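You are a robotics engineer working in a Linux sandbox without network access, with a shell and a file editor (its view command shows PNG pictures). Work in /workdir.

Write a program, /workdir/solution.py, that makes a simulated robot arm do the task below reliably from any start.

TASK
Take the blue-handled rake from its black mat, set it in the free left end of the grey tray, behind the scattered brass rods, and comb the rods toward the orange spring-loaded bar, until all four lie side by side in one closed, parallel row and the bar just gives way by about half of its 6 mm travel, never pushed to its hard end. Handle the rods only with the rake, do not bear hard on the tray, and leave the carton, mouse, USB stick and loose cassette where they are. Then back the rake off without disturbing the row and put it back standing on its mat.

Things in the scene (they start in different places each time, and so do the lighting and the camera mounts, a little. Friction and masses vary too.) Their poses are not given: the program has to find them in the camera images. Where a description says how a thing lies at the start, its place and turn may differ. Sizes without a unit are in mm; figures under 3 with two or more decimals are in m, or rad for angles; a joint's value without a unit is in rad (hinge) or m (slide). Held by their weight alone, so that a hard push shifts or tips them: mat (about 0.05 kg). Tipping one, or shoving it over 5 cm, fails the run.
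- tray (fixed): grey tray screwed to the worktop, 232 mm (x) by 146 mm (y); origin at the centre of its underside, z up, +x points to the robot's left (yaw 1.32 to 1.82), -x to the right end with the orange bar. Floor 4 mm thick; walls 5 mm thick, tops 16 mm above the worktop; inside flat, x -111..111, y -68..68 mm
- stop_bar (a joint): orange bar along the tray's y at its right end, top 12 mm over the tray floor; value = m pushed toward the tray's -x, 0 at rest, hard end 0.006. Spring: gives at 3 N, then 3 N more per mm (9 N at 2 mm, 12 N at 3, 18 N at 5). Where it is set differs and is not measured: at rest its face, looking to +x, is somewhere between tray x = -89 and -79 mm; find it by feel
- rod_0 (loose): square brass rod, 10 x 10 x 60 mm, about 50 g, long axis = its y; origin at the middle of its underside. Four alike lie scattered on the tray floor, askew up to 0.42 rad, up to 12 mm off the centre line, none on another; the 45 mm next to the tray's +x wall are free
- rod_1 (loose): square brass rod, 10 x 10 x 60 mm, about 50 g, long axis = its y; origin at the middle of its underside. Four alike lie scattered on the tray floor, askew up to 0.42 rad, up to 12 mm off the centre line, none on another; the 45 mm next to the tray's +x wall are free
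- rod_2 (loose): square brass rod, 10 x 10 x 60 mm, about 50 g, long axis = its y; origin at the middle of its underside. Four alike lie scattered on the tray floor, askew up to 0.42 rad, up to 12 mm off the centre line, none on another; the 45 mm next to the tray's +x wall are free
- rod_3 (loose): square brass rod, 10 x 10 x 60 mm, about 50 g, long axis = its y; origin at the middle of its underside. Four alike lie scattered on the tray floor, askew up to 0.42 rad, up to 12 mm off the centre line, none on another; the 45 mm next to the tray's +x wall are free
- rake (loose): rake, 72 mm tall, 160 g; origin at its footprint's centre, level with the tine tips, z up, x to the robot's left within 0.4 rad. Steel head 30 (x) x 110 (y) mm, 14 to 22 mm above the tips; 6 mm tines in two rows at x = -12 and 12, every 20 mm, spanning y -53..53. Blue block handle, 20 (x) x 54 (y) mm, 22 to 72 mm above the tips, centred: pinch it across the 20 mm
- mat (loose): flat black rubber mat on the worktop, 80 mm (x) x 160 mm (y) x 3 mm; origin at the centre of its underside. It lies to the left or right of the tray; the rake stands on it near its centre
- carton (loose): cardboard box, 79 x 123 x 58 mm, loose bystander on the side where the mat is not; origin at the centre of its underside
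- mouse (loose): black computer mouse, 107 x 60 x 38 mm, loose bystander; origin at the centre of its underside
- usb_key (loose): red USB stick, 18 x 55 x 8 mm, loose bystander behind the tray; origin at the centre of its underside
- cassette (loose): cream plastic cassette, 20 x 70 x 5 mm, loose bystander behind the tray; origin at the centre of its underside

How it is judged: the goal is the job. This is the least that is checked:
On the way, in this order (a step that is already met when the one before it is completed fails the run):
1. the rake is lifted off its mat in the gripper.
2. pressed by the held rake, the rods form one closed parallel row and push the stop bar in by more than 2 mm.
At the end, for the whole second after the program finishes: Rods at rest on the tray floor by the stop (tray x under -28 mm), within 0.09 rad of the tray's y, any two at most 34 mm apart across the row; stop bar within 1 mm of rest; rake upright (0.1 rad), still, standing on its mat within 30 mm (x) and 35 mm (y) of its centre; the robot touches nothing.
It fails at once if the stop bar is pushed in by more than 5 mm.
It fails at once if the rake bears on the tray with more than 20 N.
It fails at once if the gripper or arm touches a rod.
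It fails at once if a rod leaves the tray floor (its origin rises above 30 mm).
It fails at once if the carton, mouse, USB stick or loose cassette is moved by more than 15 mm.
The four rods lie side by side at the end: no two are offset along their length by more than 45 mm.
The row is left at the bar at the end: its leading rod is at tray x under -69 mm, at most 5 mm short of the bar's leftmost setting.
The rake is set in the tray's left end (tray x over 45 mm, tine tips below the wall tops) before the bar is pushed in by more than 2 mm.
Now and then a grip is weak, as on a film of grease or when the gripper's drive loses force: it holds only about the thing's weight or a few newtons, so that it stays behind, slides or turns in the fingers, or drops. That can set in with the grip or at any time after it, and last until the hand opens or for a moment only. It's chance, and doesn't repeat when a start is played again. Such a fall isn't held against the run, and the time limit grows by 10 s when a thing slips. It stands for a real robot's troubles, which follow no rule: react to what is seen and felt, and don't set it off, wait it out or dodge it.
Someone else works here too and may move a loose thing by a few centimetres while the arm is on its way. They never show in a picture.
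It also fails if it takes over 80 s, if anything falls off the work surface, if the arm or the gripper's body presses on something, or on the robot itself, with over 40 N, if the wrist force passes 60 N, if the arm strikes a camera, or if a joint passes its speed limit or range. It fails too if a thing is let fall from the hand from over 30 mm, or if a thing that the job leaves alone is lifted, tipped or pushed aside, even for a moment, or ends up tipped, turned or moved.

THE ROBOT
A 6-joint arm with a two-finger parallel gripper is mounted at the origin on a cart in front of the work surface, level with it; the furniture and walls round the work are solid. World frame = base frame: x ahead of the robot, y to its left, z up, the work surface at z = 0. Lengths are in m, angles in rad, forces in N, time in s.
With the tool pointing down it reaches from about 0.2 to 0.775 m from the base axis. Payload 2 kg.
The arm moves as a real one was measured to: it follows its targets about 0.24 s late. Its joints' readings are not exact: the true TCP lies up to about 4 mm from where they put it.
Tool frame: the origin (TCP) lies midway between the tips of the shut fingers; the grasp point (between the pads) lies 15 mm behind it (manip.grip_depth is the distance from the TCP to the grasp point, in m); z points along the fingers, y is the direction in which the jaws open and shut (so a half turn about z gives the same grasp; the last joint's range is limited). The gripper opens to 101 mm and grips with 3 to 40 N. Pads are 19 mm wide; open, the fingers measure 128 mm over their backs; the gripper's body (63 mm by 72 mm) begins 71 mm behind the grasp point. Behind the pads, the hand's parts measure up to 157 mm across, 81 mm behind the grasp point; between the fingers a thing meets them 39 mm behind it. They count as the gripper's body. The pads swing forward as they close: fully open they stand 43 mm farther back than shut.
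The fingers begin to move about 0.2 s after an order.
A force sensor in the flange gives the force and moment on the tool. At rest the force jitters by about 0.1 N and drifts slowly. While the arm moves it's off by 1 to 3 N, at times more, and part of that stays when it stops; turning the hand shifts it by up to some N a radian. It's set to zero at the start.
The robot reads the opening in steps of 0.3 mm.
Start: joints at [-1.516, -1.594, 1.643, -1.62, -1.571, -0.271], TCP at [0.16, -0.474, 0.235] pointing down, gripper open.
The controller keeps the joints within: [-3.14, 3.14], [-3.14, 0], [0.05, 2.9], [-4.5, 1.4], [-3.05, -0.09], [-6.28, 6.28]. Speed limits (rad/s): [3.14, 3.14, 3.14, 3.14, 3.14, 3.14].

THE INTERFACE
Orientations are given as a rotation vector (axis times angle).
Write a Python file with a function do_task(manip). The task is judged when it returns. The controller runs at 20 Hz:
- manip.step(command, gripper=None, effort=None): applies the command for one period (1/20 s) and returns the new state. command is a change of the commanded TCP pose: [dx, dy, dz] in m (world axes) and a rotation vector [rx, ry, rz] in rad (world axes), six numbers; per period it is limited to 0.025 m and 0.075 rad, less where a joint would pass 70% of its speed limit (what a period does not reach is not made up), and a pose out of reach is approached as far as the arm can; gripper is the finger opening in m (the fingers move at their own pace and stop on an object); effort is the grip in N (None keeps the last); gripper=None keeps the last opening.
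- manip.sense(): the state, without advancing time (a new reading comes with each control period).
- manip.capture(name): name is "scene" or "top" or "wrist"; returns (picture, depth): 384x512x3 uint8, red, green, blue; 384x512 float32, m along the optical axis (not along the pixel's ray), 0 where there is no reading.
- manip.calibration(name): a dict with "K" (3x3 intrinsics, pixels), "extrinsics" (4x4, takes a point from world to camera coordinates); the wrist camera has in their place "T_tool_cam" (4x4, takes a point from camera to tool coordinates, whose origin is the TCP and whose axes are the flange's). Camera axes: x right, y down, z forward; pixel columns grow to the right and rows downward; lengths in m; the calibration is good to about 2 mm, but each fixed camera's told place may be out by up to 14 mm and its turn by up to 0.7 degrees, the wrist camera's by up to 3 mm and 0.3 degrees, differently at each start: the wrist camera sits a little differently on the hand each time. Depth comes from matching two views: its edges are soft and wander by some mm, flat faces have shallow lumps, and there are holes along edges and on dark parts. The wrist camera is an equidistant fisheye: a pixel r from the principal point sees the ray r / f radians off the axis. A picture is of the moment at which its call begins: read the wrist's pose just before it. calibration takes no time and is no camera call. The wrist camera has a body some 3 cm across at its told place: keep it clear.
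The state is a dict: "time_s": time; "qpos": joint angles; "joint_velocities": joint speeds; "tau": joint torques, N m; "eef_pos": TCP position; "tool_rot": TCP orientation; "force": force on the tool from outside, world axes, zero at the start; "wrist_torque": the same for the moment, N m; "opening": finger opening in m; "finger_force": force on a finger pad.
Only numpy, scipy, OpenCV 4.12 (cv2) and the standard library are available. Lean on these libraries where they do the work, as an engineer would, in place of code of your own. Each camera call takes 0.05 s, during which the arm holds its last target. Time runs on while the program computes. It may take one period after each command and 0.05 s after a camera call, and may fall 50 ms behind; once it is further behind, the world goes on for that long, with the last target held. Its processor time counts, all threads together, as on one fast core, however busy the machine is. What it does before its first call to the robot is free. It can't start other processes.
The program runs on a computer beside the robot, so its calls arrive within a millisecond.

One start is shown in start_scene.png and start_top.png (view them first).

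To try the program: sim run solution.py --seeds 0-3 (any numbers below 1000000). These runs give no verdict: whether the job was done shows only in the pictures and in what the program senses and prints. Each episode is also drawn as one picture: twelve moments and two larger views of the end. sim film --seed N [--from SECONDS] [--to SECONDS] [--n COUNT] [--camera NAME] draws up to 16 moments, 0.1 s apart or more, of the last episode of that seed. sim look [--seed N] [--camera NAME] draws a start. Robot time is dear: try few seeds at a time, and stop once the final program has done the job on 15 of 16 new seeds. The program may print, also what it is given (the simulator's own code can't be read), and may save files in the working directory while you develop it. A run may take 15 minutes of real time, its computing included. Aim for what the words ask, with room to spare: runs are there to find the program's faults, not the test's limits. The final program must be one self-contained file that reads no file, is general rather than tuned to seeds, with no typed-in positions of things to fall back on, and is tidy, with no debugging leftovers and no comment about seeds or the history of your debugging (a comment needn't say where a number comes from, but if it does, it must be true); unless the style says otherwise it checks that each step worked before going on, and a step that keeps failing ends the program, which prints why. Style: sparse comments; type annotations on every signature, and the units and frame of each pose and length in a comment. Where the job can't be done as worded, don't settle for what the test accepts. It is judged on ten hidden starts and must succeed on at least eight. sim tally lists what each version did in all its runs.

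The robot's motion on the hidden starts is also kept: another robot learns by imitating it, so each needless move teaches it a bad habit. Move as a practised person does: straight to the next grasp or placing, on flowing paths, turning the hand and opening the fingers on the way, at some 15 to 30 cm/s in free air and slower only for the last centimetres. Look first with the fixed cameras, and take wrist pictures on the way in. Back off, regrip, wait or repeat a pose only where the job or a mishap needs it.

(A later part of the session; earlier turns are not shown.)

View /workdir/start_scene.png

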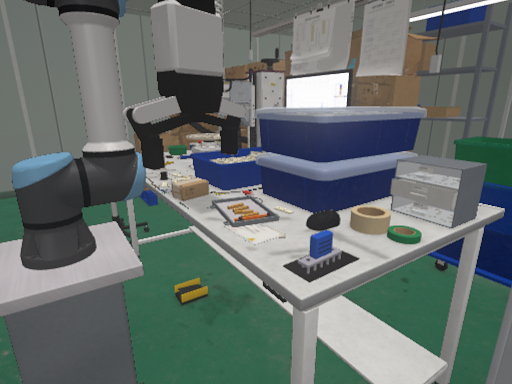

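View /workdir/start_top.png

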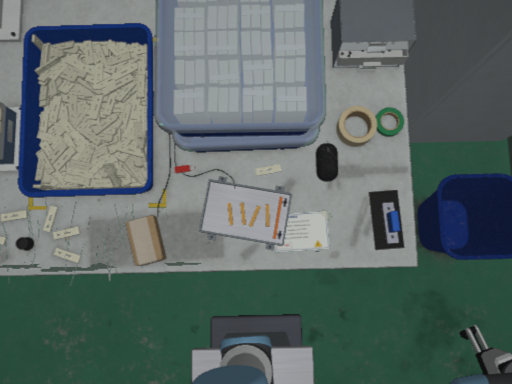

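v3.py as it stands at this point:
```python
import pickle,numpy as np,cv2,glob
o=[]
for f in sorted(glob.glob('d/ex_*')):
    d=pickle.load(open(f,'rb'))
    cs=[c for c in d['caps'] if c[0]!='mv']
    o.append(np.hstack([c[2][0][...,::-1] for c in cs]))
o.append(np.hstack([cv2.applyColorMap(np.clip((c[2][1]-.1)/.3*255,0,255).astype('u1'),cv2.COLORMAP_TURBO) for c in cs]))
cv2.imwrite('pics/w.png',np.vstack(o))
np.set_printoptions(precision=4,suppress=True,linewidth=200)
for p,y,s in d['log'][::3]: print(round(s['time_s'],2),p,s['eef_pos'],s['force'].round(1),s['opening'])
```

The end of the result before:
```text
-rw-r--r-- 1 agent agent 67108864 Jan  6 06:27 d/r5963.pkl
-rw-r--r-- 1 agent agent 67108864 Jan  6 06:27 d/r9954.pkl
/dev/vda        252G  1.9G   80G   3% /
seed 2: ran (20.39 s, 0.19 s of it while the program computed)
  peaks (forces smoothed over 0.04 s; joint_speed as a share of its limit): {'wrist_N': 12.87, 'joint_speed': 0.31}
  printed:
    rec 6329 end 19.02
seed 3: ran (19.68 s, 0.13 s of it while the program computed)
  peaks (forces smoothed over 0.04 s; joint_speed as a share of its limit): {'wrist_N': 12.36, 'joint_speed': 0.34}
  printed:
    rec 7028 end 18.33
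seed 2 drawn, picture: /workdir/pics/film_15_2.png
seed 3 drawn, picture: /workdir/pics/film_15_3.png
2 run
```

```bash
cd /workdir; cat > L.py <<'E'
import pickle,glob,numpy as np,cv2,sys
np.set_printoptions(precision=4,suppress=True,linewidth=200)
def load(k):
    d=pickle.load(open(f'd/r{k}/log.pkl','rb')); d['caps']=[pickle.load(open(f,'rb')) for f in sorted(glob.glob(f'd/r{k}/c*'))]; return d
class M:
    def __init__(s,cal,st,cap): s.cal,s.st,s.cap=cal,st,cap
    def calibration(s,n): return s.cal[n]
    def sense(s): return s.st
    def capture(s,n): return s.cap
def table(d,a=0,b=99,every=1):
    for c,g,s in d['log'][::every]:
        if a<=s['time_s']<=b: print('%.2f'%s['time_s'],(c*1e3).round(1),(s['eef_pos']*1e3).round(1),s['force'].round(1),s['wrist_torque'].round(2),g,'%.1f %.1f'%(s['opening']*1e3,s['finger_force']))
def sheet(d,a=0,b=99,n=12):
    cs=[c for c in d['caps'] if a<=c[1]['time_s']<=b]; cs=[cs[i] for i in np.linspace(0,len(cs)-1,n).astype(int)]
    ims=[cv2.putText(c[2][0][...,::-1].copy(),'%.2f'%c[1]['time_s'],(5,20),0,.7,(0,255,255),2) for c in cs]
    cv2.imwrite('pics/w.png',np.vstack([np.hstack(ims[i:i+4]) for i in range(0,n,4)]))
if __name__=='__main__':
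    d=load(sys.argv[1]);a,b=map(float,sys.argv[2:4]);table(d,a,b,int(sys.argv[4]) if len(sys.argv)>4 else 1);sheet(d,a,b)
E
python3 L.py 6329 4 20
```

View /workdir/pics/w.png

```text
4.02 [462.5 382.8  83. ] [461.3 377.1 130.4] [-0.6  3.   0.5] [ 0.09 -0.04 -0.01] 0.05 49.9 0.0
4.07 [462.3 382.6  69.4] [462.2 379.5 122. ] [0.4 3.1 0.9] [ 0.05 -0.03 -0.  ] 0.05 49.9 0.0
4.12 [462.3 382.6  57.5] [462.7 380.9 111.7] [-1.5  2.6  1.6] [ 0.01 -0.03 -0.01] 0.05 49.9 0.0
4.22 [462.2 381.8  41.8] [463.  382.2  89.3] [-0.5  3.2 -0.6] [ 0.   -0.01  0.  ] 0.05 49.9 0.0
4.27 [462.2 381.3  36.8] [463.  382.4  79.2] [0.1 3.  0.2] [ 0.01 -0.   -0.01] 0.05 49.9 0.0
4.32 [462.1 381.   33.3] [463.  382.5  69.4] [-0.5  3.1  0.2] [ 0.   -0.02  0.  ] 0.05 49.9 0.0
4.37 [462.1 380.8  31.5] [462.9 382.2  60.3] [-1.3  2.8 -0.1] [-0.03 -0.01  0.01] 0.05 49.9 0.0
4.47 [462.1 380.9  32. ] [462.5 381.6  46.3] [-1.1  3.4 -0.4] [-0.01 -0.01  0.  ] 0.05 49.9 0.0
4.52 [462.1 380.9  32.9] [462.4 381.4  41.8] [-1.6  3.1  0.7] [-0.03 -0.01  0.  ] 0.05 49.9 0.0
4.57 [462.2 380.9  33.8] [462.2 381.2  38.6] [-0.4  3.3  0.2] [-0.03 -0.01 -0.01] 0.05 49.9 0.0
4.62 [462.2 380.9  34.4] [462.2 381.1  36.7] [-0.4  2.8  0.4] [-0.01 -0.02 -0.01] 0.05 49.9 0.0
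4.67 [462.2 380.9  34.4] [462.2 381.   35.5] [-0.7  2.8  0.3] [-0.02 -0.   -0.  ] 0.05 49.9 0.0
4.72 [462.2 380.9  34.4] [462.2 381.   35. ] [-0.4  2.6  0.6] [-0.01 -0.   -0.  ] 0.0 49.9 0.0
4.77 [462.2 380.9  34.4] [462.2 381.   34.7] [-0.5  3.   0.4] [-0.02 -0.    0.  ] 0.0 49.9 0.0
4.82 [462.2 380.9  34.4] [462.2 381.   34.6] [-0.3  2.9  0.4] [-0.  0.  0.] 0.0 49.9 0.0
4.87 [462.2 380.9  34.4] [462.2 381.   34.5] [-0.4  2.8  0.4] [-0.02 -0.02 -0.01] 0.0 49.9 0.0
4.92 [462.2 380.9  34.4] [462.2 381.   34.5] [-0.3  2.8  0.3] [-0.01 -0.01 -0.01] 0.0 45.1 0.0
4.97 [462.2 380.9  34.4] [462.2 381.   34.5] [-0.2  2.8  0.3] [-0.01 -0.01 -0.01] 0.0 38.5 0.0
5.02 [462.2 380.9  34.4] [462.2 380.9  34.5] [-0.4  3.1  0.1] [-0.01 -0.01  0.01] 0.0 32.3 0.0
5.07 [462.2 380.9  34.4] [462.2 380.9  34.5] [-0.6  2.7  0.3] [-0.02 -0.    0.  ] 0.0 25.8 0.0
5.12 [462.2 380.9  34.4] [462.2 381.2  34.5] [-1.3  5.   0.2] [0.8  0.24 0.  ] 0.0 20.0 8.8
5.17 [462.2 380.9  34.4] [462.3 380.9  34.6] [-0.7  1.4  3. ] [-0.46  0.03 -0.02] 0.0 19.3 35.5
5.22 [462.2 380.9  34.4] [462.4 380.9  34.6] [-1.   1.7  3. ] [-0.43  0.03 -0.01] 0.0 19.3 35.5
5.27 [462.2 380.9  34.4] [462.4 380.9  34.7] [-0.6  1.6  3. ] [-0.43  0.03 -0.02] 0.0 19.3 35.5
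5.32 [462.2 380.9  34.4] [462.4 380.9  34.7] [-0.5  1.8  3. ] [-0.43  0.02 -0.02] 0.0 19.3 35.5
5.37 [462.2 380.9  34.4] [462.3 380.9  34.6] [-0.8  1.7  3. ] [-0.41  0.01 -0.02] 0.0 19.3 35.5
5.47 [462.2 380.9  35.3] [462.4 380.9  34.6] [-0.6  1.8  3.2] [-0.42  0.02 -0.02] 0.0 19.3 35.5
5.52 [462.2 380.8  37.5] [462.3 380.9  34.7] [-0.5  1.9  2.5] [-0.38 -0.08 -0.02] 0.0 19.3 35.4
5.57 [462.3 380.5  41.8] [462.3 380.8  34.9] [-0.1  2.4 -0.5] [-0.17 -0.19  0.  ] 0.0 19.3 35.0
5.62 [462.5 379.6  48. ] [462.1 380.8  35.4] [-0.8  2.8 -1.6] [-0.01  0.    0.  ] 0.0 19.3 35.0
5.72 [463.9 373.7  63.4] [462.1 380.4  39.3] [-0.5  2.5 -1.5] [ 0.01 -0.02 -0.  ] 0.0 19.3 35.0
5.77 [465.1 368.3  70.2] [462.2 379.9  42.3] [-0.9  2.7 -2.4] [ 0.09  0.03 -0.  ] 0.0 19.3 34.9
5.82 [466.7 361.6  75.2] [462.5 378.4  47. ] [-1.   3.4 -2.9] [ 0.09  0.02 -0.01] 0.0 19.3 34.9
5.87 [468.5 353.8  79. ] [463.3 375.9  52.8] [-1.4  2.3 -2.1] [0.1  0.02 0.  ] 0.0 19.3 35.0
5.97 [472.9 334.9  84. ] [465.5 368.   64.2] [-1.3  3.4 -1.3] [-0.02 -0.03 -0.  ] 0.0 19.3 35.0
6.02 [475.4 324.   85.4] [466.6 363.2  68.8] [-1.4  4.6 -2.2] [ 0.23  0.05 -0.  ] 0.0 19.3 35.0
6.07 [478.1 312.4  86. ] [468.2 356.3  72.9] [-1.9  3.9 -1. ] [ 0.13  0.02 -0.02] 0.0 19.3 35.0
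6.12 [480.8 300.8  85.9] [470.3 347.9  76.5] [-1.3  3.5 -1.3] [ 0.09 -0.   -0.02] 0.0 19.3 35.0
6.22 [485.8 278.9  84.8] [474.9 329.   81.4] [-0.   2.3 -1.3] [-0.15 -0.04 -0.  ] 0.0 19.3 35.0
6.27 [488.3 268.1  84.4] [477.1 319.8  82.8] [-1.1  2.7 -1.6] [ 0.18  0.03 -0.  ] 0.0 19.3 35.0
6.32 [490.8 257.4  84.3] [479.6 309.4  83.6] [-0.7  3.6 -1.3] [ 0.04  0.01 -0.  ] 0.0 19.3 35.0
6.37 [493.3 246.7  84.3] [482.2 298.3  84. ] [-0.8  4.5 -1.6] [-0.   -0.01 -0.01] 0.0 19.3 35.0
6.47 [498.5 225.2  84.4] [487.2 276.6  84.2] [-0.2  2.8 -1.4] [-0.18 -0.06 -0.02] 0.0 19.3 35.0
6.52 [501.1 214.4  84.4] [489.4 266.8  84.2] [-0.9  3.4 -1.7] [ 0.14  0.05 -0.01] 0.0 19.3 35.0
6.57 [503.7 203.6  84.5] [492.  256.1  84.3] [ 0.1  3.6 -2.2] [ 0.04  0.   -0.  ] 0.0 19.3 35.0
6.62 [506.3 192.9  84.5] [494.7 244.9  84.3] [-0.9  2.  -2.4] [-0.   -0.01 -0.01] 0.0 19.3 35.0
6.72 [511.2 171.5  84.5] [499.9 222.9  84.3] [ 0.8  2.8 -2.9] [-0.17 -0.07 -0.01] 0.0 19.3 35.0
6.77 [513.7 160.8  84.5] [502.2 213.1  84.4] [ 0.6  4.1 -2. ] [ 0.14  0.03 -0.  ] 0.0 19.3 35.0
6.82 [516.2 150.   84.4] [504.8 202.4  84.4] [ 0.7  3.8 -0.9] [ 0.02 -0.   -0.01] 0.0 19.3 35.0
6.87 [518.7 139.3  84.2] [507.4 191.2  84.4] [ 0.1  3.2 -0.8] [-0.01 -0.02 -0.01] 0.0 19.3 35.0
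6.97 [523.7 117.9  82.9] [512.6 169.4  84.3] [ 0.3  1.6 -1.5] [-0.18 -0.08 -0.01] 0.0 19.3 35.0
7.02 [526.2 107.5  81.5] [514.8 159.6  84.2] [-0.3  3.5 -1.6] [ 0.14  0.03 -0.02] 0.0 19.3 35.0
7.07 [528.3  98.1  79.5] [517.3 149.   83.9] [-0.8  3.  -1.8] [ 0.03 -0.01 -0.02] 0.0 19.3 35.0
7.12 [530.   90.8  77.1] [519.9 137.9  83.2] [ 0.7  3.1 -1. ] [-0.03 -0.03 -0.01] 0.0 19.3 35.0
7.22 [532.   83.   71.1] [524.6 117.4  81. ] [ 0.3  1.9 -1.7] [-0.19 -0.06 -0.01] 0.0 19.3 35.0
7.27 [532.2  82.2  67.6] [526.5 109.2  79.6] [-0.3  1.8 -0.1] [-0.07 -0.03 -0.03] 0.0 19.3 35.0
7.32 [532.1  83.   63.8] [528.1 102.1  77.6] [-1.3  1.7 -1.5] [-0.14 -0.06 -0.02] 0.0 19.3 35.0
7.37 [531.8  84.6  58.9] [529.3  96.3  74.9] [-0.2  2.3 -1.2] [-0.16 -0.06 -0.01] 0.0 19.3 35.0
7.47 [531.4  86.3  44.6] [530.7  89.6  68.6] [-0.2  1.9 -1.6] [-0.1  -0.02 -0.02] 0.0 19.3 35.0
7.52 [531.4  86.4  38.7] [531.2  87.9  65.1] [ 0.4  1.7 -0.7] [-0.1  -0.04 -0.  ] 0.0 19.3 35.0
7.57 [531.4  86.4  35.7] [531.5  87.1  60.3] [-0.3  2.2 -0.3] [-0.07 -0.04 -0.03] 0.0 19.3 35.0
7.62 [531.4  86.4  35. ] [531.5  86.7  54.7] [ 0.1  1.4 -0.8] [-0.03 -0.02 -0.02] 0.0 19.3 35.0
7.67 [531.5  86.4  35.8] [531.4  86.6  49.5] [ 0.4  2.2 -1.9] [-0.01 -0.01 -0.01] 0.0 19.3 35.0
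7.72 [531.5  86.4  37.1] [531.3  86.5  45.3] [ 0.3  2.  -2.5] [-0.02 -0.01 -0.01] 0.0 19.3 35.0
7.77 [531.5  86.4  38. ] [531.3  86.5  42.4] [-0.7  2.4 -1.9] [-0.01 -0.01 -0.02] 0.0 19.3 35.0
7.82 [531.5  86.4  38.5] [531.3  86.4  40.5] [-0.3  2.3 -1.6] [-0.02 -0.02 -0.01] 0.0 19.3 35.0
7.87 [531.3  85.7  38.5] [531.3  86.4  39.5] [-0.4  2.2 -1.5] [-0.01 -0.   -0.01] 0.0 19.3 35.0
7.92 [530.8  83.6  38.5] [531.3  86.4  38.9] [-0.2  1.9 -1.4] [-0.   -0.02 -0.01] 0.0 19.3 35.0
7.97 [530.   79.6  38.5] [531.3  86.2  38.7] [ 0.1  2.  -1.1] [ 0.02 -0.03 -0.01] 0.0 19.3 35.0
8.02 [529.   75.   38.5] [531.1  85.5  38.5] [ 0.2  2.2 -1. ] [ 0.06 -0.01 -0.01] 0.0 19.3 35.0
8.12 [527.4  67.2  38.5] [530.4  82.   38.4] [ 0.1  2.7 -1. ] [-0.02 -0.01 -0.01] 0.0 19.3 35.0
8.17 [526.7  63.7  38.5] [529.9  79.7  38.4] [ 0.2  2.4 -1.7] [ 0.08 -0.03 -0.02] 0.0 19.3 35.0
8.22 [526.   60.2  38.5] [529.3  76.7  38.4] [-0.2  2.7 -1.7] [ 0.02 -0.02 -0.02] 0.0 19.3 35.0
8.27 [525.3  56.8  38.5] [528.6  73.3  38.3] [-0.6  2.5 -1.9] [ 0.01 -0.02 -0.02] 0.0 19.3 35.0
8.37 [523.8  49.8  38.6] [527.3  66.4  38.4] [-0.3  2.4 -1.4] [-0.07 -0.02 -0.01] 0.0 19.3 35.0
8.42 [523.   46.3  38.6] [526.6  63.3  38.4] [ 0.9  2.5 -1.9] [ 0.08 -0.03 -0.  ] 0.0 19.3 35.0
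8.47 [522.2  42.8  38.6] [525.8  59.8  38.4] [ 0.8  2.2 -1.8] [ 0.04 -0.03 -0.01] 0.0 19.3 35.0
8.52 [521.5  39.3  38.6] [525.1  56.2  38.4] [-0.   2.2 -1.6] [ 0.02 -0.03 -0.01] 0.0 19.3 35.0
8.62 [520.1  32.3  38.6] [523.6  49.   38.5] [-0.3  1.7 -2. ] [-0.02 -0.02 -0.01] 0.0 19.3 35.0
8.67 [519.4  28.8  38.6] [522.9  45.9  38.5] [ 0.4  3.1 -1.5] [ 0.09 -0.02 -0.01] 0.0 19.3 35.0
8.72 [518.7  25.3  38.6] [522.2  42.4  38.5] [ 0.2  2.5 -2.3] [ 0.05 -0.03 -0.02] 0.0 19.3 35.0
8.77 [518.   21.9  38.6] [521.4  38.7  38.5] [-0.1  2.5 -2.2] [ 0.13 -0.04 -0.02] 0.0 19.3 35.0
8.87 [516.5  15.   38.6] [519.9  31.6  38.5] [ 0.1  2.7 -1. ] [-0.03 -0.   -0.01] 0.0 19.3 35.0
8.92 [515.8  11.6  38.6] [519.3  28.5  38.5] [ 0.3  2.8 -2.1] [ 0.13 -0.05 -0.01] 0.0 19.3 35.0
8.97 [515.    8.1  38.6] [518.6  25.   38.5] [ 0.   2.9 -2.1] [ 0.08 -0.03 -0.01] 0.0 19.3 35.0
9.02 [514.3   4.7  38.6] [517.8  21.4  38.5] [-0.6  2.4 -1.4] [ 0.07 -0.04 -0.01] 0.0 19.3 35.0
9.12 [512.9  -2.1  38.6] [516.3  14.3  38.5] [ 0.1  2.5 -1.1] [-0.   -0.03 -0.01] 0.0 19.3 35.0
9.17 [512.2  -5.5  38.6] [515.6  11.2  38.5] [ 0.2  2.  -1.9] [ 0.17 -0.03 -0.  ] 0.0 19.3 35.0
9.22 [511.5  -8.9  38.6] [514.9   7.8  38.5] [ 0.3  2.8 -2.4] [ 0.11 -0.04 -0.01] 0.0 19.3 35.0
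9.27 [510.8 -12.3  38.6] [514.2   4.2  38.5] [ 0.4  2.7 -2. ] [ 0.1  -0.03 -0.01] 0.0 19.3 35.0
9.37 [509.6 -18.   38.6] [512.8  -2.7  38.5] [-0.2  3.  -1.5] [ 0.02 -0.03 -0.02] 0.0 19.3 35.0
9.42 [509.5 -18.7  38.6] [512.1  -5.8  38.5] [-0.3  2.8 -1.6] [ 0.14 -0.05 -0.01] 0.0 19.3 35.0
9.47 [509.7 -17.8  38.6] [511.5  -8.8  38.5] [ 0.2  2.6 -1.7] [ 0.05 -0.03 -0.  ] 0.0 19.3 35.0
9.52 [510.  -16.6  38.6] [510.9 -11.5  38.5] [-0.3  1.8 -1.7] [ 0.02 -0.03 -0.01] 0.0 19.3 35.0
9.57 [510.1 -16.1  38.6] [510.5 -13.4  38.5] [-0.1  2.3 -1.3] [ 0.06 -0.03 -0.01] 0.0 19.3 35.0
9.62 [510.2 -15.9  38.6] [510.3 -14.5  38.5] [-0.2  2.7 -1.4] [ 0.06 -0.03 -0.01] 0.0 19.3 35.0
9.67 [510.1 -16.2  38.6] [510.2 -15.1  38.5] [ 0.1  3.1 -1.1] [ 0.1  -0.03 -0.01] 0.0 19.3 35.0
9.72 [510.  -16.5  38.6] [510.1 -15.5  38.5] [ 0.4  3.  -0.8] [ 0.11 -0.04 -0.01] 0.0 19.3 35.0
9.77 [510.  -16.8  38.6] [510.1 -15.7  38.5] [ 0.3  3.2 -1.2] [ 0.13 -0.04 -0.02] 0.0 19.3 35.0
9.82 [509.9 -17.1  38.6] [510.  -15.9  38.5] [-0.2  3.2 -1.7] [ 0.13 -0.05 -0.01] 0.0 19.3 35.0
9.87 [509.8 -17.5  38.6] [510.  -16.1  38.5] [ 0.   3.2 -1.4] [ 0.13 -0.04 -0.01] 0.0 19.3 35.0
9.97 [509.7 -17.8  38.6] [509.9 -16.6  38.4] [-0.1  2.8 -1.5] [ 0.13 -0.04 -0.01] 0.0 19.3 35.0
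10.02 [509.7 -18.2  38.6] [509.8 -16.9  38.4] [-0.   2.9 -1.7] [ 0.13 -0.04 -0.02] 0.0 19.3 35.0
10.07 [509.6 -18.6  38.6] [509.8 -17.1  38.5] [-0.   2.8 -1.6] [ 0.14 -0.04 -0.01] 0.0 19.3 35.0
10.12 [509.5 -19.   38.6] [509.7 -17.4  38.5] [ 0.4  2.7 -2. ] [ 0.14 -0.05 -0.01] 0.0 19.3 35.0
10.17 [509.4 -19.4  38.6] [509.7 -17.7  38.4] [ 0.2  2.9 -1.7] [ 0.15 -0.03 -0.01] 0.0 19.3 35.0
10.22 [509.3 -19.7  38.6] [509.6 -18.   38.4] [ 0.2  2.8 -1.7] [ 0.14 -0.04 -0.01] 0.0 19.3 35.0
10.32 [509.2 -20.1  38.6] [509.4 -18.7  38.4] [ 0.4  2.8 -2.2] [ 0.13 -0.05 -0.  ] 0.0 19.3 35.0
10.37 [509.2 -20.5  38.6] [509.4 -19.   38.4] [ 0.1  2.7 -1.8] [ 0.14 -0.06 -0.01] 0.0 19.3 35.0
10.42 [509.1 -20.9  38.6] [509.3 -19.3  38.4] [ 0.   2.9 -1.6] [ 0.14 -0.05 -0.01] 0.0 19.3 35.0
10.47 [509.  -21.3  38.6] [509.2 -19.6  38.4] [-0.   2.7 -1.9] [ 0.14 -0.05 -0.01] 0.0 19.3 35.0
10.52 [508.9 -21.7  38.6] [509.2 -19.9  38.4] [ 0.1  2.8 -2. ] [ 0.14 -0.04 -0.01] 0.0 19.3 35.0
10.57 [508.8 -22.   38.6] [509.1 -20.3  38.4] [ 0.1  2.7 -1.9] [ 0.14 -0.04 -0.02] 0.0 19.3 35.0
10.67 [508.7 -22.4  38.6] [508.9 -21.   38.4] [ 0.4  3.  -1.8] [ 0.13 -0.04 -0.01] 0.0 19.3 35.0
10.72 [508.7 -22.8  38.6] [508.9 -21.3  38.4] [ 0.6  3.3 -1.8] [ 0.14 -0.04 -0.01] 0.0 19.3 35.0
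10.77 [508.6 -23.1  38.6] [508.8 -21.6  38.4] [ 0.5  2.7 -1.7] [ 0.14 -0.04 -0.  ] 0.0 19.3 35.0
10.82 [508.5 -23.5  38.6] [508.7 -21.9  38.4] [ 0.5  2.6 -1.7] [ 0.14 -0.05 -0.01] 0.0 19.3 35.0
10.87 [508.4 -23.9  38.6] [508.7 -22.2  38.4] [ 0.1  2.7 -1.9] [ 0.14 -0.05 -0.01] 0.0 19.3 35.0
10.92 [508.3 -24.3  38.6] [508.6 -22.5  38.4] [ 0.3  2.4 -1.6] [ 0.15 -0.05 -0.01] 0.0 19.3 35.0
11.02 [508.3 -24.7  38.6] [508.5 -23.2  38.5] [ 0.2  2.3 -1.6] [ 0.14 -0.04  0.  ] 0.0 19.3 35.0
11.07 [508.2 -25.1  38.6] [508.4 -23.5  38.4] [ 0.2  2.4 -1.6] [ 0.13 -0.03 -0.01] 0.0 19.3 35.0
11.12 [508.1 -25.5  38.6] [508.3 -23.8  38.4] [ 0.1  2.7 -1.5] [ 0.14 -0.03 -0.02] 0.0 19.3 35.0
11.17 [508.  -25.8  38.6] [508.2 -24.1  38.4] [ 0.2  2.8 -1.5] [ 0.14 -0.04 -0.01] 0.0 19.3 35.0
11.22 [507.9 -26.2  38.6] [508.2 -24.5  38.4] [ 0.2  3.  -1.3] [ 0.12 -0.04 -0.01] 0.0 19.3 35.0
11.27 [507.8 -26.6  38.6] [508.1 -24.8  38.4] [ 0.4  2.7 -1.4] [ 0.13 -0.03 -0.  ] 0.0 19.3 35.0
11.37 [507.8 -27.   38.6] [508.  -25.5  38.4] [ 0.2  2.5 -1.3] [ 0.12 -0.05 -0.01] 0.0 19.3 35.0
11.42 [507.7 -27.4  38.6] [507.9 -25.8  38.4] [ 0.3  2.8 -1.2] [ 0.13 -0.04 -0.01] 0.0 19.3 35.0
11.47 [507.6 -27.7  38.6] [507.8 -26.1  38.4] [-0.   2.6 -1.4] [ 0.14 -0.05 -0.01] 0.0 19.3 35.0
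11.52 [507.5 -28.1  38.6] [507.8 -26.4  38.4] [ 0.3  2.5 -1.6] [ 0.13 -0.04 -0.01] 0.0 19.3 35.0
11.57 [507.4 -28.5  38.6] [507.7 -26.8  38.4] [-0.2  2.6 -1.8] [ 0.14 -0.04 -0.02] 0.0 19.3 35.0
11.62 [507.3 -28.9  38.6] [507.6 -27.1  38.4] [ 0.1  3.  -1.8] [ 0.14 -0.05 -0.01] 0.0 19.3 35.0
11.72 [507.3 -29.3  38.6] [507.5 -27.8  38.4] [ 0.4  2.6 -1.4] [ 0.13 -0.04 -0.01] 0.0 19.3 35.0
11.77 [507.2 -29.7  38.6] [507.4 -28.1  38.4] [ 0.4  3.8 -1.2] [ 0.48 -0.07 -0.  ] 0.0 19.3 35.0
11.82 [507.1 -30.   38.6] [507.4 -28.2  38.4] [ 0.8  4.9 -0.7] [ 0.96 -0.14  0.  ] 0.0 19.3 35.0
11.87 [507.  -30.3  38.6] [507.3 -28.4  38.4] [ 1.2  6.4 -0.5] [ 1.37 -0.2   0.  ] 0.0 19.3 35.1
11.92 [507.  -30.6  38.6] [507.3 -28.6  38.4] [ 0.9  6.8 -0.1] [ 1.55 -0.24 -0.  ] 0.0 19.3 35.1
11.97 [506.9 -30.9  38.6] [507.2 -28.8  38.4] [ 1.1  7.4 -0.1] [ 1.75 -0.29 -0.01] 0.0 19.3 35.1
12.07 [506.9 -31.1  38.6] [507.1 -29.2  38.5] [ 1.5  8.2 -0.1] [ 2.13 -0.34 -0.01] 0.0 19.3 35.2
12.12 [506.8 -31.3  38.6] [507.1 -29.4  38.5] [ 1.6  8.9 -0.2] [ 2.28 -0.38 -0.02] 0.0 19.3 35.2
12.17 [506.8 -31.5  38.6] [507.1 -29.6  38.5] [ 1.5  9.6 -0.2] [ 2.44 -0.4  -0.01] 0.0 19.3 35.2
12.22 [506.7 -31.7  38.6] [507.  -29.7  38.5] [1.8 9.6 0.3] [ 2.57 -0.42 -0.02] 0.0 19.3 35.2
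12.27 [506.7 -31.8  38.6] [507.  -29.9  38.5] [1.8 9.9 0.4] [ 2.72 -0.43 -0.02] 0.0 19.3 35.2
12.32 [506.7 -32.   38.6] [507.  -30.   38.5] [ 1.6 10.3  0.4] [ 2.84 -0.46 -0.02] 0.0 19.3 35.2
12.42 [506.6 -32.1  38.6] [506.9 -30.3  38.5] [ 2.  11.   0.6] [ 3.08 -0.5  -0.04] 0.0 19.3 35.3
12.47 [506.6 -32.3  38.6] [506.9 -30.4  38.5] [ 1.9 11.   0.6] [ 3.16 -0.52 -0.03] 0.0 19.3 35.3
12.52 [506.6 -32.4  38.6] [506.9 -30.5  38.5] [ 2.  11.4  0.6] [ 3.25 -0.53 -0.03] 0.0 19.3 35.3
12.57 [506.6 -32.5  38.6] [506.8 -30.6  38.5] [ 2.1 11.6  0.5] [ 3.34 -0.55 -0.03] 0.0 19.3 35.3
12.62 [506.5 -32.6  38.6] [506.8 -30.7  38.5] [ 2.1 12.   0.8] [ 3.42 -0.57 -0.04] 0.0 19.3 35.3
12.67 [506.5 -32.7  38.6] [506.8 -30.8  38.5] [ 1.7 12.   0.8] [ 3.51 -0.57 -0.04] 0.0 19.3 35.4
12.77 [506.5 -32.8  38.6] [506.8 -31.   38.5] [ 2.  12.6  1.1] [ 3.66 -0.59 -0.03] 0.0 19.3 35.4
12.82 [506.5 -32.9  38.6] [506.7 -31.   38.5] [ 1.8 12.7  1.1] [ 3.71 -0.61 -0.04] 0.0 19.3 35.4
12.87 [506.5 -33.   38.6] [506.7 -31.1  38.5] [ 1.8 13.   1.5] [ 3.77 -0.62 -0.04] 0.0 19.3 35.4
12.92 [506.4 -33.1  38.6] [506.7 -31.2  38.5] [ 1.8 13.   1.2] [ 3.84 -0.63 -0.04] 0.0 19.3 35.4
12.97 [506.4 -33.1  38.6] [506.7 -31.2  38.5] [ 2.  13.1  1.4] [ 3.89 -0.63 -0.04] 0.0 19.3 35.4
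13.02 [506.4 -33.2  38.6] [506.7 -31.3  38.5] [ 2.  13.2  1.3] [ 3.94 -0.63 -0.04] 0.0 19.3 35.4
13.12 [506.4 -33.3  38.6] [506.7 -31.4  38.5] [ 2.  13.6  1.2] [ 4.05 -0.66 -0.05] 0.0 19.3 35.4
13.17 [506.4 -33.3  38.6] [506.6 -31.4  38.5] [ 2.  13.7  1.7] [ 4.09 -0.67 -0.05] 0.0 19.3 35.4
13.22 [506.4 -33.4  38.6] [506.6 -31.5  38.5] [ 2.  13.8  1.2] [ 4.13 -0.67 -0.04] 0.0 19.3 35.5
13.27 [506.4 -33.4  38.6] [506.6 -31.5  38.5] [ 2.  14.   1.4] [ 4.15 -0.67 -0.04] 0.0 19.3 35.5
13.32 [506.3 -33.5  38.6] [506.6 -31.6  38.5] [ 2.1 14.1  1.5] [ 4.18 -0.68 -0.05] 0.0 19.3 35.5
13.37 [506.3 -33.5  38.6] [506.6 -31.6  38.5] [ 1.9 14.1  1.5] [ 4.23 -0.69 -0.05] 0.0 19.3 35.5
13.47 [506.3 -33.6  38.6] [506.6 -31.7  38.5] [ 1.8 14.2  1.5] [ 4.29 -0.7  -0.05] 0.0 19.3 35.5
13.52 [506.3 -33.6  38.6] [506.6 -31.7  38.5] [ 2.  14.3  1.6] [ 4.32 -0.71 -0.05] 0.0 19.3 35.5
13.57 [506.3 -33.6  38.6] [506.6 -31.7  38.5] [ 1.6 14.6  1.7] [ 4.34 -0.71 -0.05] 0.0 19.3 35.5
13.62 [506.3 -33.7  38.6] [506.6 -31.8  38.5] [ 2.1 14.5  1.8] [ 4.35 -0.72 -0.05] 0.0 19.3 35.5
13.67 [506.3 -33.7  38.6] [506.6 -31.8  38.5] [ 2.2 14.5  1.7] [ 4.38 -0.71 -0.05] 0.0 19.3 35.5
13.72 [506.3 -33.7  38.6] [506.6 -31.8  38.5] [ 2.3 14.5  1.7] [ 4.41 -0.72 -0.06] 0.0 19.3 35.5
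13.77 [506.3 -33.7  38.6] [506.6 -31.8  38.5] [ 2.2 14.8  1.4] [ 4.42 -0.72 -0.05] 0.0 19.3 35.5
13.82 [506.3 -33.7  38.6] [506.6 -31.8  38.5] [ 2.3 14.6  1.8] [ 4.44 -0.72 -0.05] 0.0 19.3 35.5
13.87 [506.3 -33.7  38.6] [506.6 -31.9  38.5] [ 2.4 14.7  1.6] [ 4.45 -0.73 -0.05] 0.0 19.3 35.5
13.92 [506.3 -33.7  38.6] [506.6 -31.9  38.5] [ 2.3 14.9  1.6] [ 4.46 -0.73 -0.05] 0.0 19.3 35.5
14.02 [506.4 -33.3  38.6] [506.6 -31.9  38.5] [ 2.2 14.6  1.6] [ 4.47 -0.74 -0.05] 0.0 19.3 35.5
14.07 [506.5 -32.6  38.6] [506.6 -31.8  38.5] [ 2.3 14.6  1.6] [ 4.41 -0.71 -0.05] 0.0 19.3 35.5
14.12 [506.7 -31.7  38.6] [506.6 -31.7  38.5] [ 2.1 14.1  1.2] [ 4.22 -0.68 -0.05] 0.0 19.3 35.5
14.17 [507.  -30.6  38.6] [506.6 -31.6  38.5] [ 2.2 12.6  1. ] [ 3.73 -0.6  -0.04] 0.0 19.3 35.6
14.27 [507.5 -28.2  38.6] [506.7 -31.   38.5] [ 1.5 11.1  0.3] [ 3.1  -0.51 -0.02] 0.0 19.3 35.5
14.32 [507.8 -26.6  38.6] [506.8 -30.5  38.5] [ 1.5 10.2  0.3] [ 2.66 -0.43 -0.03] 0.0 19.3 35.5
14.37 [508.4 -23.8  38.6] [507.  -29.8  38.5] [ 1.1  7.9 -0.5] [ 2.09 -0.34 -0.02] 0.0 19.3 35.4
14.42 [509.4 -19.6  38.6] [507.2 -28.9  38.5] [ 1.   5.8 -0.9] [ 1.32 -0.21 -0.02] 0.0 19.3 35.4
14.52 [510.6 -13.8  41.5] [507.8 -26.   38.5] [-0.   1.8 -2. ] [-0.01 -0.01 -0.01] 0.0 19.3 35.5
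14.57 [510.7 -13.2  46.4] [508.2 -24.   38.6] [-0.4  1.9 -1.5] [-0.08 -0.01 -0.02] 0.0 19.3 35.5
14.62 [510.8 -13.   53.4] [508.7 -21.6  39.3] [-0.1  2.2 -2. ] [ 0.01 -0.01 -0.01] 0.0 19.3 35.5
14.67 [510.8 -13.1  61.4] [509.2 -19.3  41.1] [ 0.3  2.5 -2.1] [ 0.04 -0.03 -0.02] 0.0 19.3 35.5
14.77 [510.4 -12.4  72.5] [510.  -16.1  48. ] [-0.3  2.7 -1.9] [ 0.03 -0.04 -0.02] 0.0 19.3 35.5
14.82 [510.   -9.4  75.4] [510.2 -15.1  52.1] [-0.6  1.6 -2.8] [ 0.02 -0.02 -0.02] 0.0 19.3 35.5
14.87 [509.4  -3.7  78.2] [510.3 -14.2  57. ] [ 0.3  1.7 -2. ] [-0.05 -0.02 -0.01] 0.0 19.3 35.5
14.92 [508.5   4.3  81. ] [510.4 -12.8  61.9] [-0.8  1.5 -1.8] [-0.09 -0.04 -0.01] 0.0 19.3 35.5
15.02 [506.   25.9  85. ] [509.9  -7.2  70.4] [-0.6  1.3 -1.5] [ 0.01 -0.02 -0.02] 0.0 19.3 35.5
15.07 [504.6  38.3  86.1] [509.5  -3.   73.7] [-0.4  0.6 -1.5] [-0.3  -0.04 -0.02] 0.0 19.3 35.5
15.12 [503.2  50.5  86.7] [508.8   3.8  76.7] [-0.7  0.6 -1.3] [-0.18 -0.03 -0.02] 0.0 19.3 35.5
15.17 [501.9  61.9  86.8] [508.   12.6  79.3] [-0.7  1.3 -1.8] [-0.1  -0.04 -0.01] 0.0 19.3 35.5
15.27 [497.4  82.8  85.4] [505.9  32.6  83.1] [-1.   2.2 -1.8] [ 0.14 -0.01 -0.02] 0.0 19.3 35.5
15.32 [494.5  92.8  84.3] [504.8  42.   84.2] [-0.6  1.1 -0.2] [-0.17 -0.06 -0.02] 0.0 19.3 35.5
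15.37 [491.9 102.9  83.5] [503.2  52.5  84.7] [ 0.2  2.2 -0.9] [-0.04 -0.05  0.  ] 0.0 19.3 35.5
15.42 [489.5 113.2  83. ] [501.2  63.4  84.7] [ 0.5  1.6 -1.1] [-0.   -0.03 -0.  ] 0.0 19.3 35.5
15.52 [486.5 134.2  82.4] [496.7  84.6  84.1] [-0.5  2.4 -1.4] [ 0.16  0.01 -0.02] 0.0 19.3 35.5
15.57 [485.  144.6  82.1] [494.7  94.   83.7] [-0.4  1.5 -0.9] [-0.15 -0.01 -0.01] 0.0 19.3 35.5
15.62 [483.5 155.1  81.8] [492.7 104.4  83.4] [ 0.1  0.5 -1.1] [-0.04  0.   -0.01] 0.0 19.3 35.5
15.67 [482.  165.6  81.6] [490.8 115.2  83. ] [ 0.8  2.2 -1.4] [-0.01 -0.01 -0.01] 0.0 19.3 35.5
15.77 [477.5 186.7  81.2] [487.4 136.5  82.4] [ 0.3  4.  -0.6] [ 0.15  0.01 -0.  ] 0.0 19.3 35.5
15.82 [475.  197.3  81.1] [485.8 146.   82.1] [-0.2  1.7 -1. ] [-0.16 -0.05 -0.03] 0.0 19.3 35.5
15.87 [473.  208.1  81.1] [483.9 156.5  81.8] [ 0.   2.  -1.1] [-0.03 -0.04 -0.01] 0.0 19.3 35.5
15.92 [471.4 219.   81.3] [481.8 167.5  81.6] [-0.1  2.9 -1.4] [-0.01 -0.02 -0.01] 0.0 19.3 35.5
16.02 [468.6 240.8  81.8] [477.7 189.1  81.3] [-0.   2.  -1.3] [ 0.16  0.02 -0.01] 0.0 19.3 35.5
16.07 [467.2 251.7  82.1] [475.9 198.8  81.3] [ 0.   1.5 -2. ] [-0.15 -0.   -0.01] 0.0 19.3 35.5
16.12 [465.9 262.6  82.3] [474.2 209.6  81.4] [-0.6  1.7 -1.9] [-0.04 -0.01 -0.02] 0.0 19.3 35.5
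16.17 [464.6 273.6  82.5] [472.6 220.8  81.6] [-0.5  1.9 -1.9] [-0.01  0.    0.  ] 0.0 19.3 35.5
16.27 [462.1 295.4  83. ] [469.6 243.   82. ] [ 0.2  2.5 -2. ] [0.17 0.   0.  ] 0.0 19.3 35.5
16.32 [460.9 306.3  83.2] [468.2 252.9  82.1] [-0.2  1.2 -1.4] [-0.15 -0.02 -0.01] 0.0 19.3 35.5
16.37 [459.7 317.3  83.3] [466.9 263.8  82.3] [ 0.   1.4 -1.2] [-0.04 -0.02 -0.01] 0.0 19.3 35.5
16.42 [458.4 328.2  83.3] [465.6 275.1  82.6] [ 0.5  1.8 -1.5] [ 0.   -0.01  0.01] 0.0 19.3 35.5
16.52 [457.4 350.   82. ] [462.9 297.4  83. ] [-0.5  1.9 -1.6] [ 0.18  0.01 -0.01] 0.0 19.3 35.5
16.57 [457.1 360.5  80.6] [461.8 307.3  83. ] [-0.6  0.7 -1.3] [-0.15  0.01 -0.01] 0.0 19.3 35.5
16.62 [456.6 369.8  78.5] [460.9 318.2  82.8] [-0.7  2.1 -2.2] [-0.02  0.   -0.01] 0.0 19.3 35.5
16.67 [456.2 376.9  75.9] [460.1 329.5  82.4] [-0.3  2.2 -2.6] [ 0.04 -0.01 -0.  ] 0.0 19.3 35.5
16.77 [455.7 385.3  69.1] [458.7 350.1  80.2] [-0.9  2.5 -1.2] [ 0.18 -0.   -0.02] 0.0 19.3 35.5
16.82 [455.7 386.7  65.2] [458.1 358.4  78.7] [-1.2  1.8 -0.7] [ 0.05 -0.01 -0.01] 0.0 19.3 35.5
16.87 [456.  386.2  60.9] [457.5 365.7  76.5] [-0.7  1.9 -1.1] [ 0.13 -0.01 -0.01] 0.0 19.3 35.5
16.92 [456.2 385.   55.2] [457.1 371.7  73.6] [-0.1  2.1  0. ] [ 0.14 -0.01 -0.02] 0.0 19.3 35.5
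17.02 [456.4 382.4  40.6] [456.5 379.1  66.4] [ 0.2  2.9 -1.8] [ 0.09  0.01 -0.  ] 0.0 19.3 35.5
17.07 [456.4 381.6  35.8] [456.4 380.9  62.4] [-0.1  3.5 -0.6] [ 0.09 -0.01  0.  ] 0.0 19.3 35.5
17.12 [456.4 381.1  33.7] [456.5 381.9  57.3] [-0.3  3.7 -1. ] [ 0.05 -0.02 -0.01] 0.0 19.3 35.5
17.17 [456.4 380.7  33.4] [456.4 382.   51.7] [-1.4  2.4 -1.5] [ 0.03 -0.01 -0.01] 0.0 19.3 35.5
17.27 [456.4 380.5  34.2] [456.3 381.6  42.7] [-0.1  2.6 -1.9] [-0.01 -0.02 -0.01] 0.0 19.3 35.5
17.32 [456.4 380.4  34.3] [456.3 381.3  39.8] [-0.4  3.  -1.4] [-0.01 -0.03 -0.01] 0.0 19.3 35.5
17.37 [456.4 380.3  34.3] [456.3 381.1  37.9] [-0.4  3.1 -1.3] [ 0.   -0.04 -0.01] 0.0 19.3 35.5
17.42 [456.4 380.3  34.4] [456.3 380.9  36.6] [-0.4  2.6 -1.7] [-0.   -0.02 -0.01] 0.0 19.3 35.5
17.47 [456.4 380.2  34.7] [456.3 380.7  35.8] [-0.4  2.4 -2.2] [-0.01 -0.02 -0.  ] 0.0 19.3 35.5
17.52 [456.4 380.2  34.8] [456.3 380.6  35.2] [-0.1  2.4 -1.6] [ 0.01 -0.02 -0.01] 0.0 19.3 35.5
17.57 [456.4 380.2  34.8] [456.3 380.5  35. ] [-0.5  2.9 -0.7] [ 0.12  0.06 -0.  ] 0.05 19.3 35.6
17.62 [456.4 380.2  34.8] [456.3 380.5  34.9] [-1.   2.9  0.2] [0.17 0.17 0.01] 0.05 19.3 35.6
17.67 [456.4 380.2  34.8] [456.3 380.4  34.9] [-1.1  3.   0.3] [0.21 0.22 0.01] 0.05 19.3 35.7
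17.72 [456.4 380.2  34.8] [456.3 380.4  34.8] [-1.1  3.2  0.6] [0.24 0.24 0.01] 0.05 19.3 35.7
17.77 [456.4 380.2  34.8] [456.4 380.3  34.8] [-0.1  2.5 -0.1] [-0.03 -0.02 -0.01] 0.05 24.1 0.0
17.82 [456.4 380.2  34.8] [456.4 380.3  34.8] [-0.1  2.4  0. ] [-0.01 -0.01 -0.01] 0.05 30.6 0.0
17.87 [456.4 380.2  34.8] [456.4 380.2  34.8] [-0.1  2.7  0.2] [-0.01 -0.01 -0.01] 0.05 36.8 0.0
17.92 [456.4 380.2  34.8] [456.4 380.2  34.8] [-0.5  2.3  0.4] [-0.01 -0.01 -0.01] 0.05 43.3 0.0
17.97 [456.4 380.2  34.8] [456.4 380.2  34.8] [-0.1  2.5  0.1] [-0.01 -0.01 -0.01] 0.05 49.2 0.0
18.02 [456.4 380.2  34.8] [456.4 380.2  34.8] [-0.4  2.5  0.2] [-0.01 -0.02 -0.01] 0.05 49.9 0.0
18.07 [456.4 380.2  35.6] [456.4 380.2  34.8] [-0.3  2.5  0.1] [ 0.   -0.01 -0.01] 0.05 49.9 0.0
18.12 [456.4 380.2  37.8] [456.4 380.2  34.8] [-0.1  2.6  0. ] [-0.01 -0.01 -0.  ] 0.05 49.9 0.0
18.17 [456.4 380.2  42.2] [456.4 380.2  35. ] [-0.   2.6 -0. ] [-0.01 -0.02 -0.01] 0.05 49.9 0.0
18.22 [456.4 380.2  48.5] [456.3 380.2  35.8] [-0.1  2.7  0. ] [-0.01 -0.02 -0.  ] 0.05 49.9 0.0
18.27 [456.4 380.2  56.5] [456.3 380.1  37.4] [-0.3  2.9 -0.4] [-0.01 -0.03 -0.01] 0.05 49.9 0.0
18.32 [456.4 380.2  65.9] [456.3 380.1  40.1] [ 0.1  2.9 -0.9] [-0.   -0.02 -0.02] 0.05 49.9 0.0
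18.37 [456.4 380.2  76.6] [456.3 380.1  44.3] [-0.7  2.6 -0.5] [-0.01 -0.03 -0.02] 0.05 49.9 0.0
18.42 [456.4 380.2  87.9] [456.4 380.2  49.8] [-0.8  2.4 -1.5] [ 0.   -0.03 -0.01] 0.05 49.9 0.0
18.47 [456.4 380.2  98.3] [456.5 380.2  56.7] [-0.2  3.  -0.7] [ 0.01 -0.03 -0.01] 0.05 49.9 0.0
18.52 [456.4 380.2 106.4] [456.6 380.3  64.8] [-0.   3.5 -2.1] [ 0.01 -0.02 -0.02] 0.05 49.9 0.0
18.57 [456.4 380.2 112.1] [456.8 380.4  73.6] [-0.2  3.5 -1.2] [ 0.01 -0.02 -0.01] 0.05 49.9 0.0
18.62 [456.4 380.2 115.7] [457.  380.5  82.4] [-1.   2.5 -0.4] [ 0.   -0.03 -0.01] 0.05 49.9 0.0
18.67 [456.4 380.2 117.8] [457.  380.5  90.5] [ 0.4  1.7 -0.1] [ 0.02 -0.02  0.  ] 0.05 49.9 0.0
18.72 [456.4 380.2 118.4] [457.1 380.5  97.7] [-0.3  2.8 -0.4] [ 0.01 -0.02 -0.01] 0.05 49.9 0.0
18.77 [456.4 380.2 117.6] [457.  380.5 103.5] [0.1 3.1 0.1] [ 0.01 -0.02 -0.01] 0.05 49.9 0.0
18.82 [456.4 380.2 116.2] [456.9 380.5 108. ] [0.  3.  0.4] [-0.01 -0.01 -0.01] 0.05 49.9 0.0
18.87 [456.4 380.2 115.2] [456.8 380.4 111. ] [0.1 2.7 0.1] [ 0.01 -0.01 -0.  ] 0.05 49.9 0.0
18.92 [456.4 380.2 114.8] [456.7 380.4 112.9] [-0.6  2.9 -0.2] [ 0.   -0.02 -0.  ] 0.05 49.9 0.0
```

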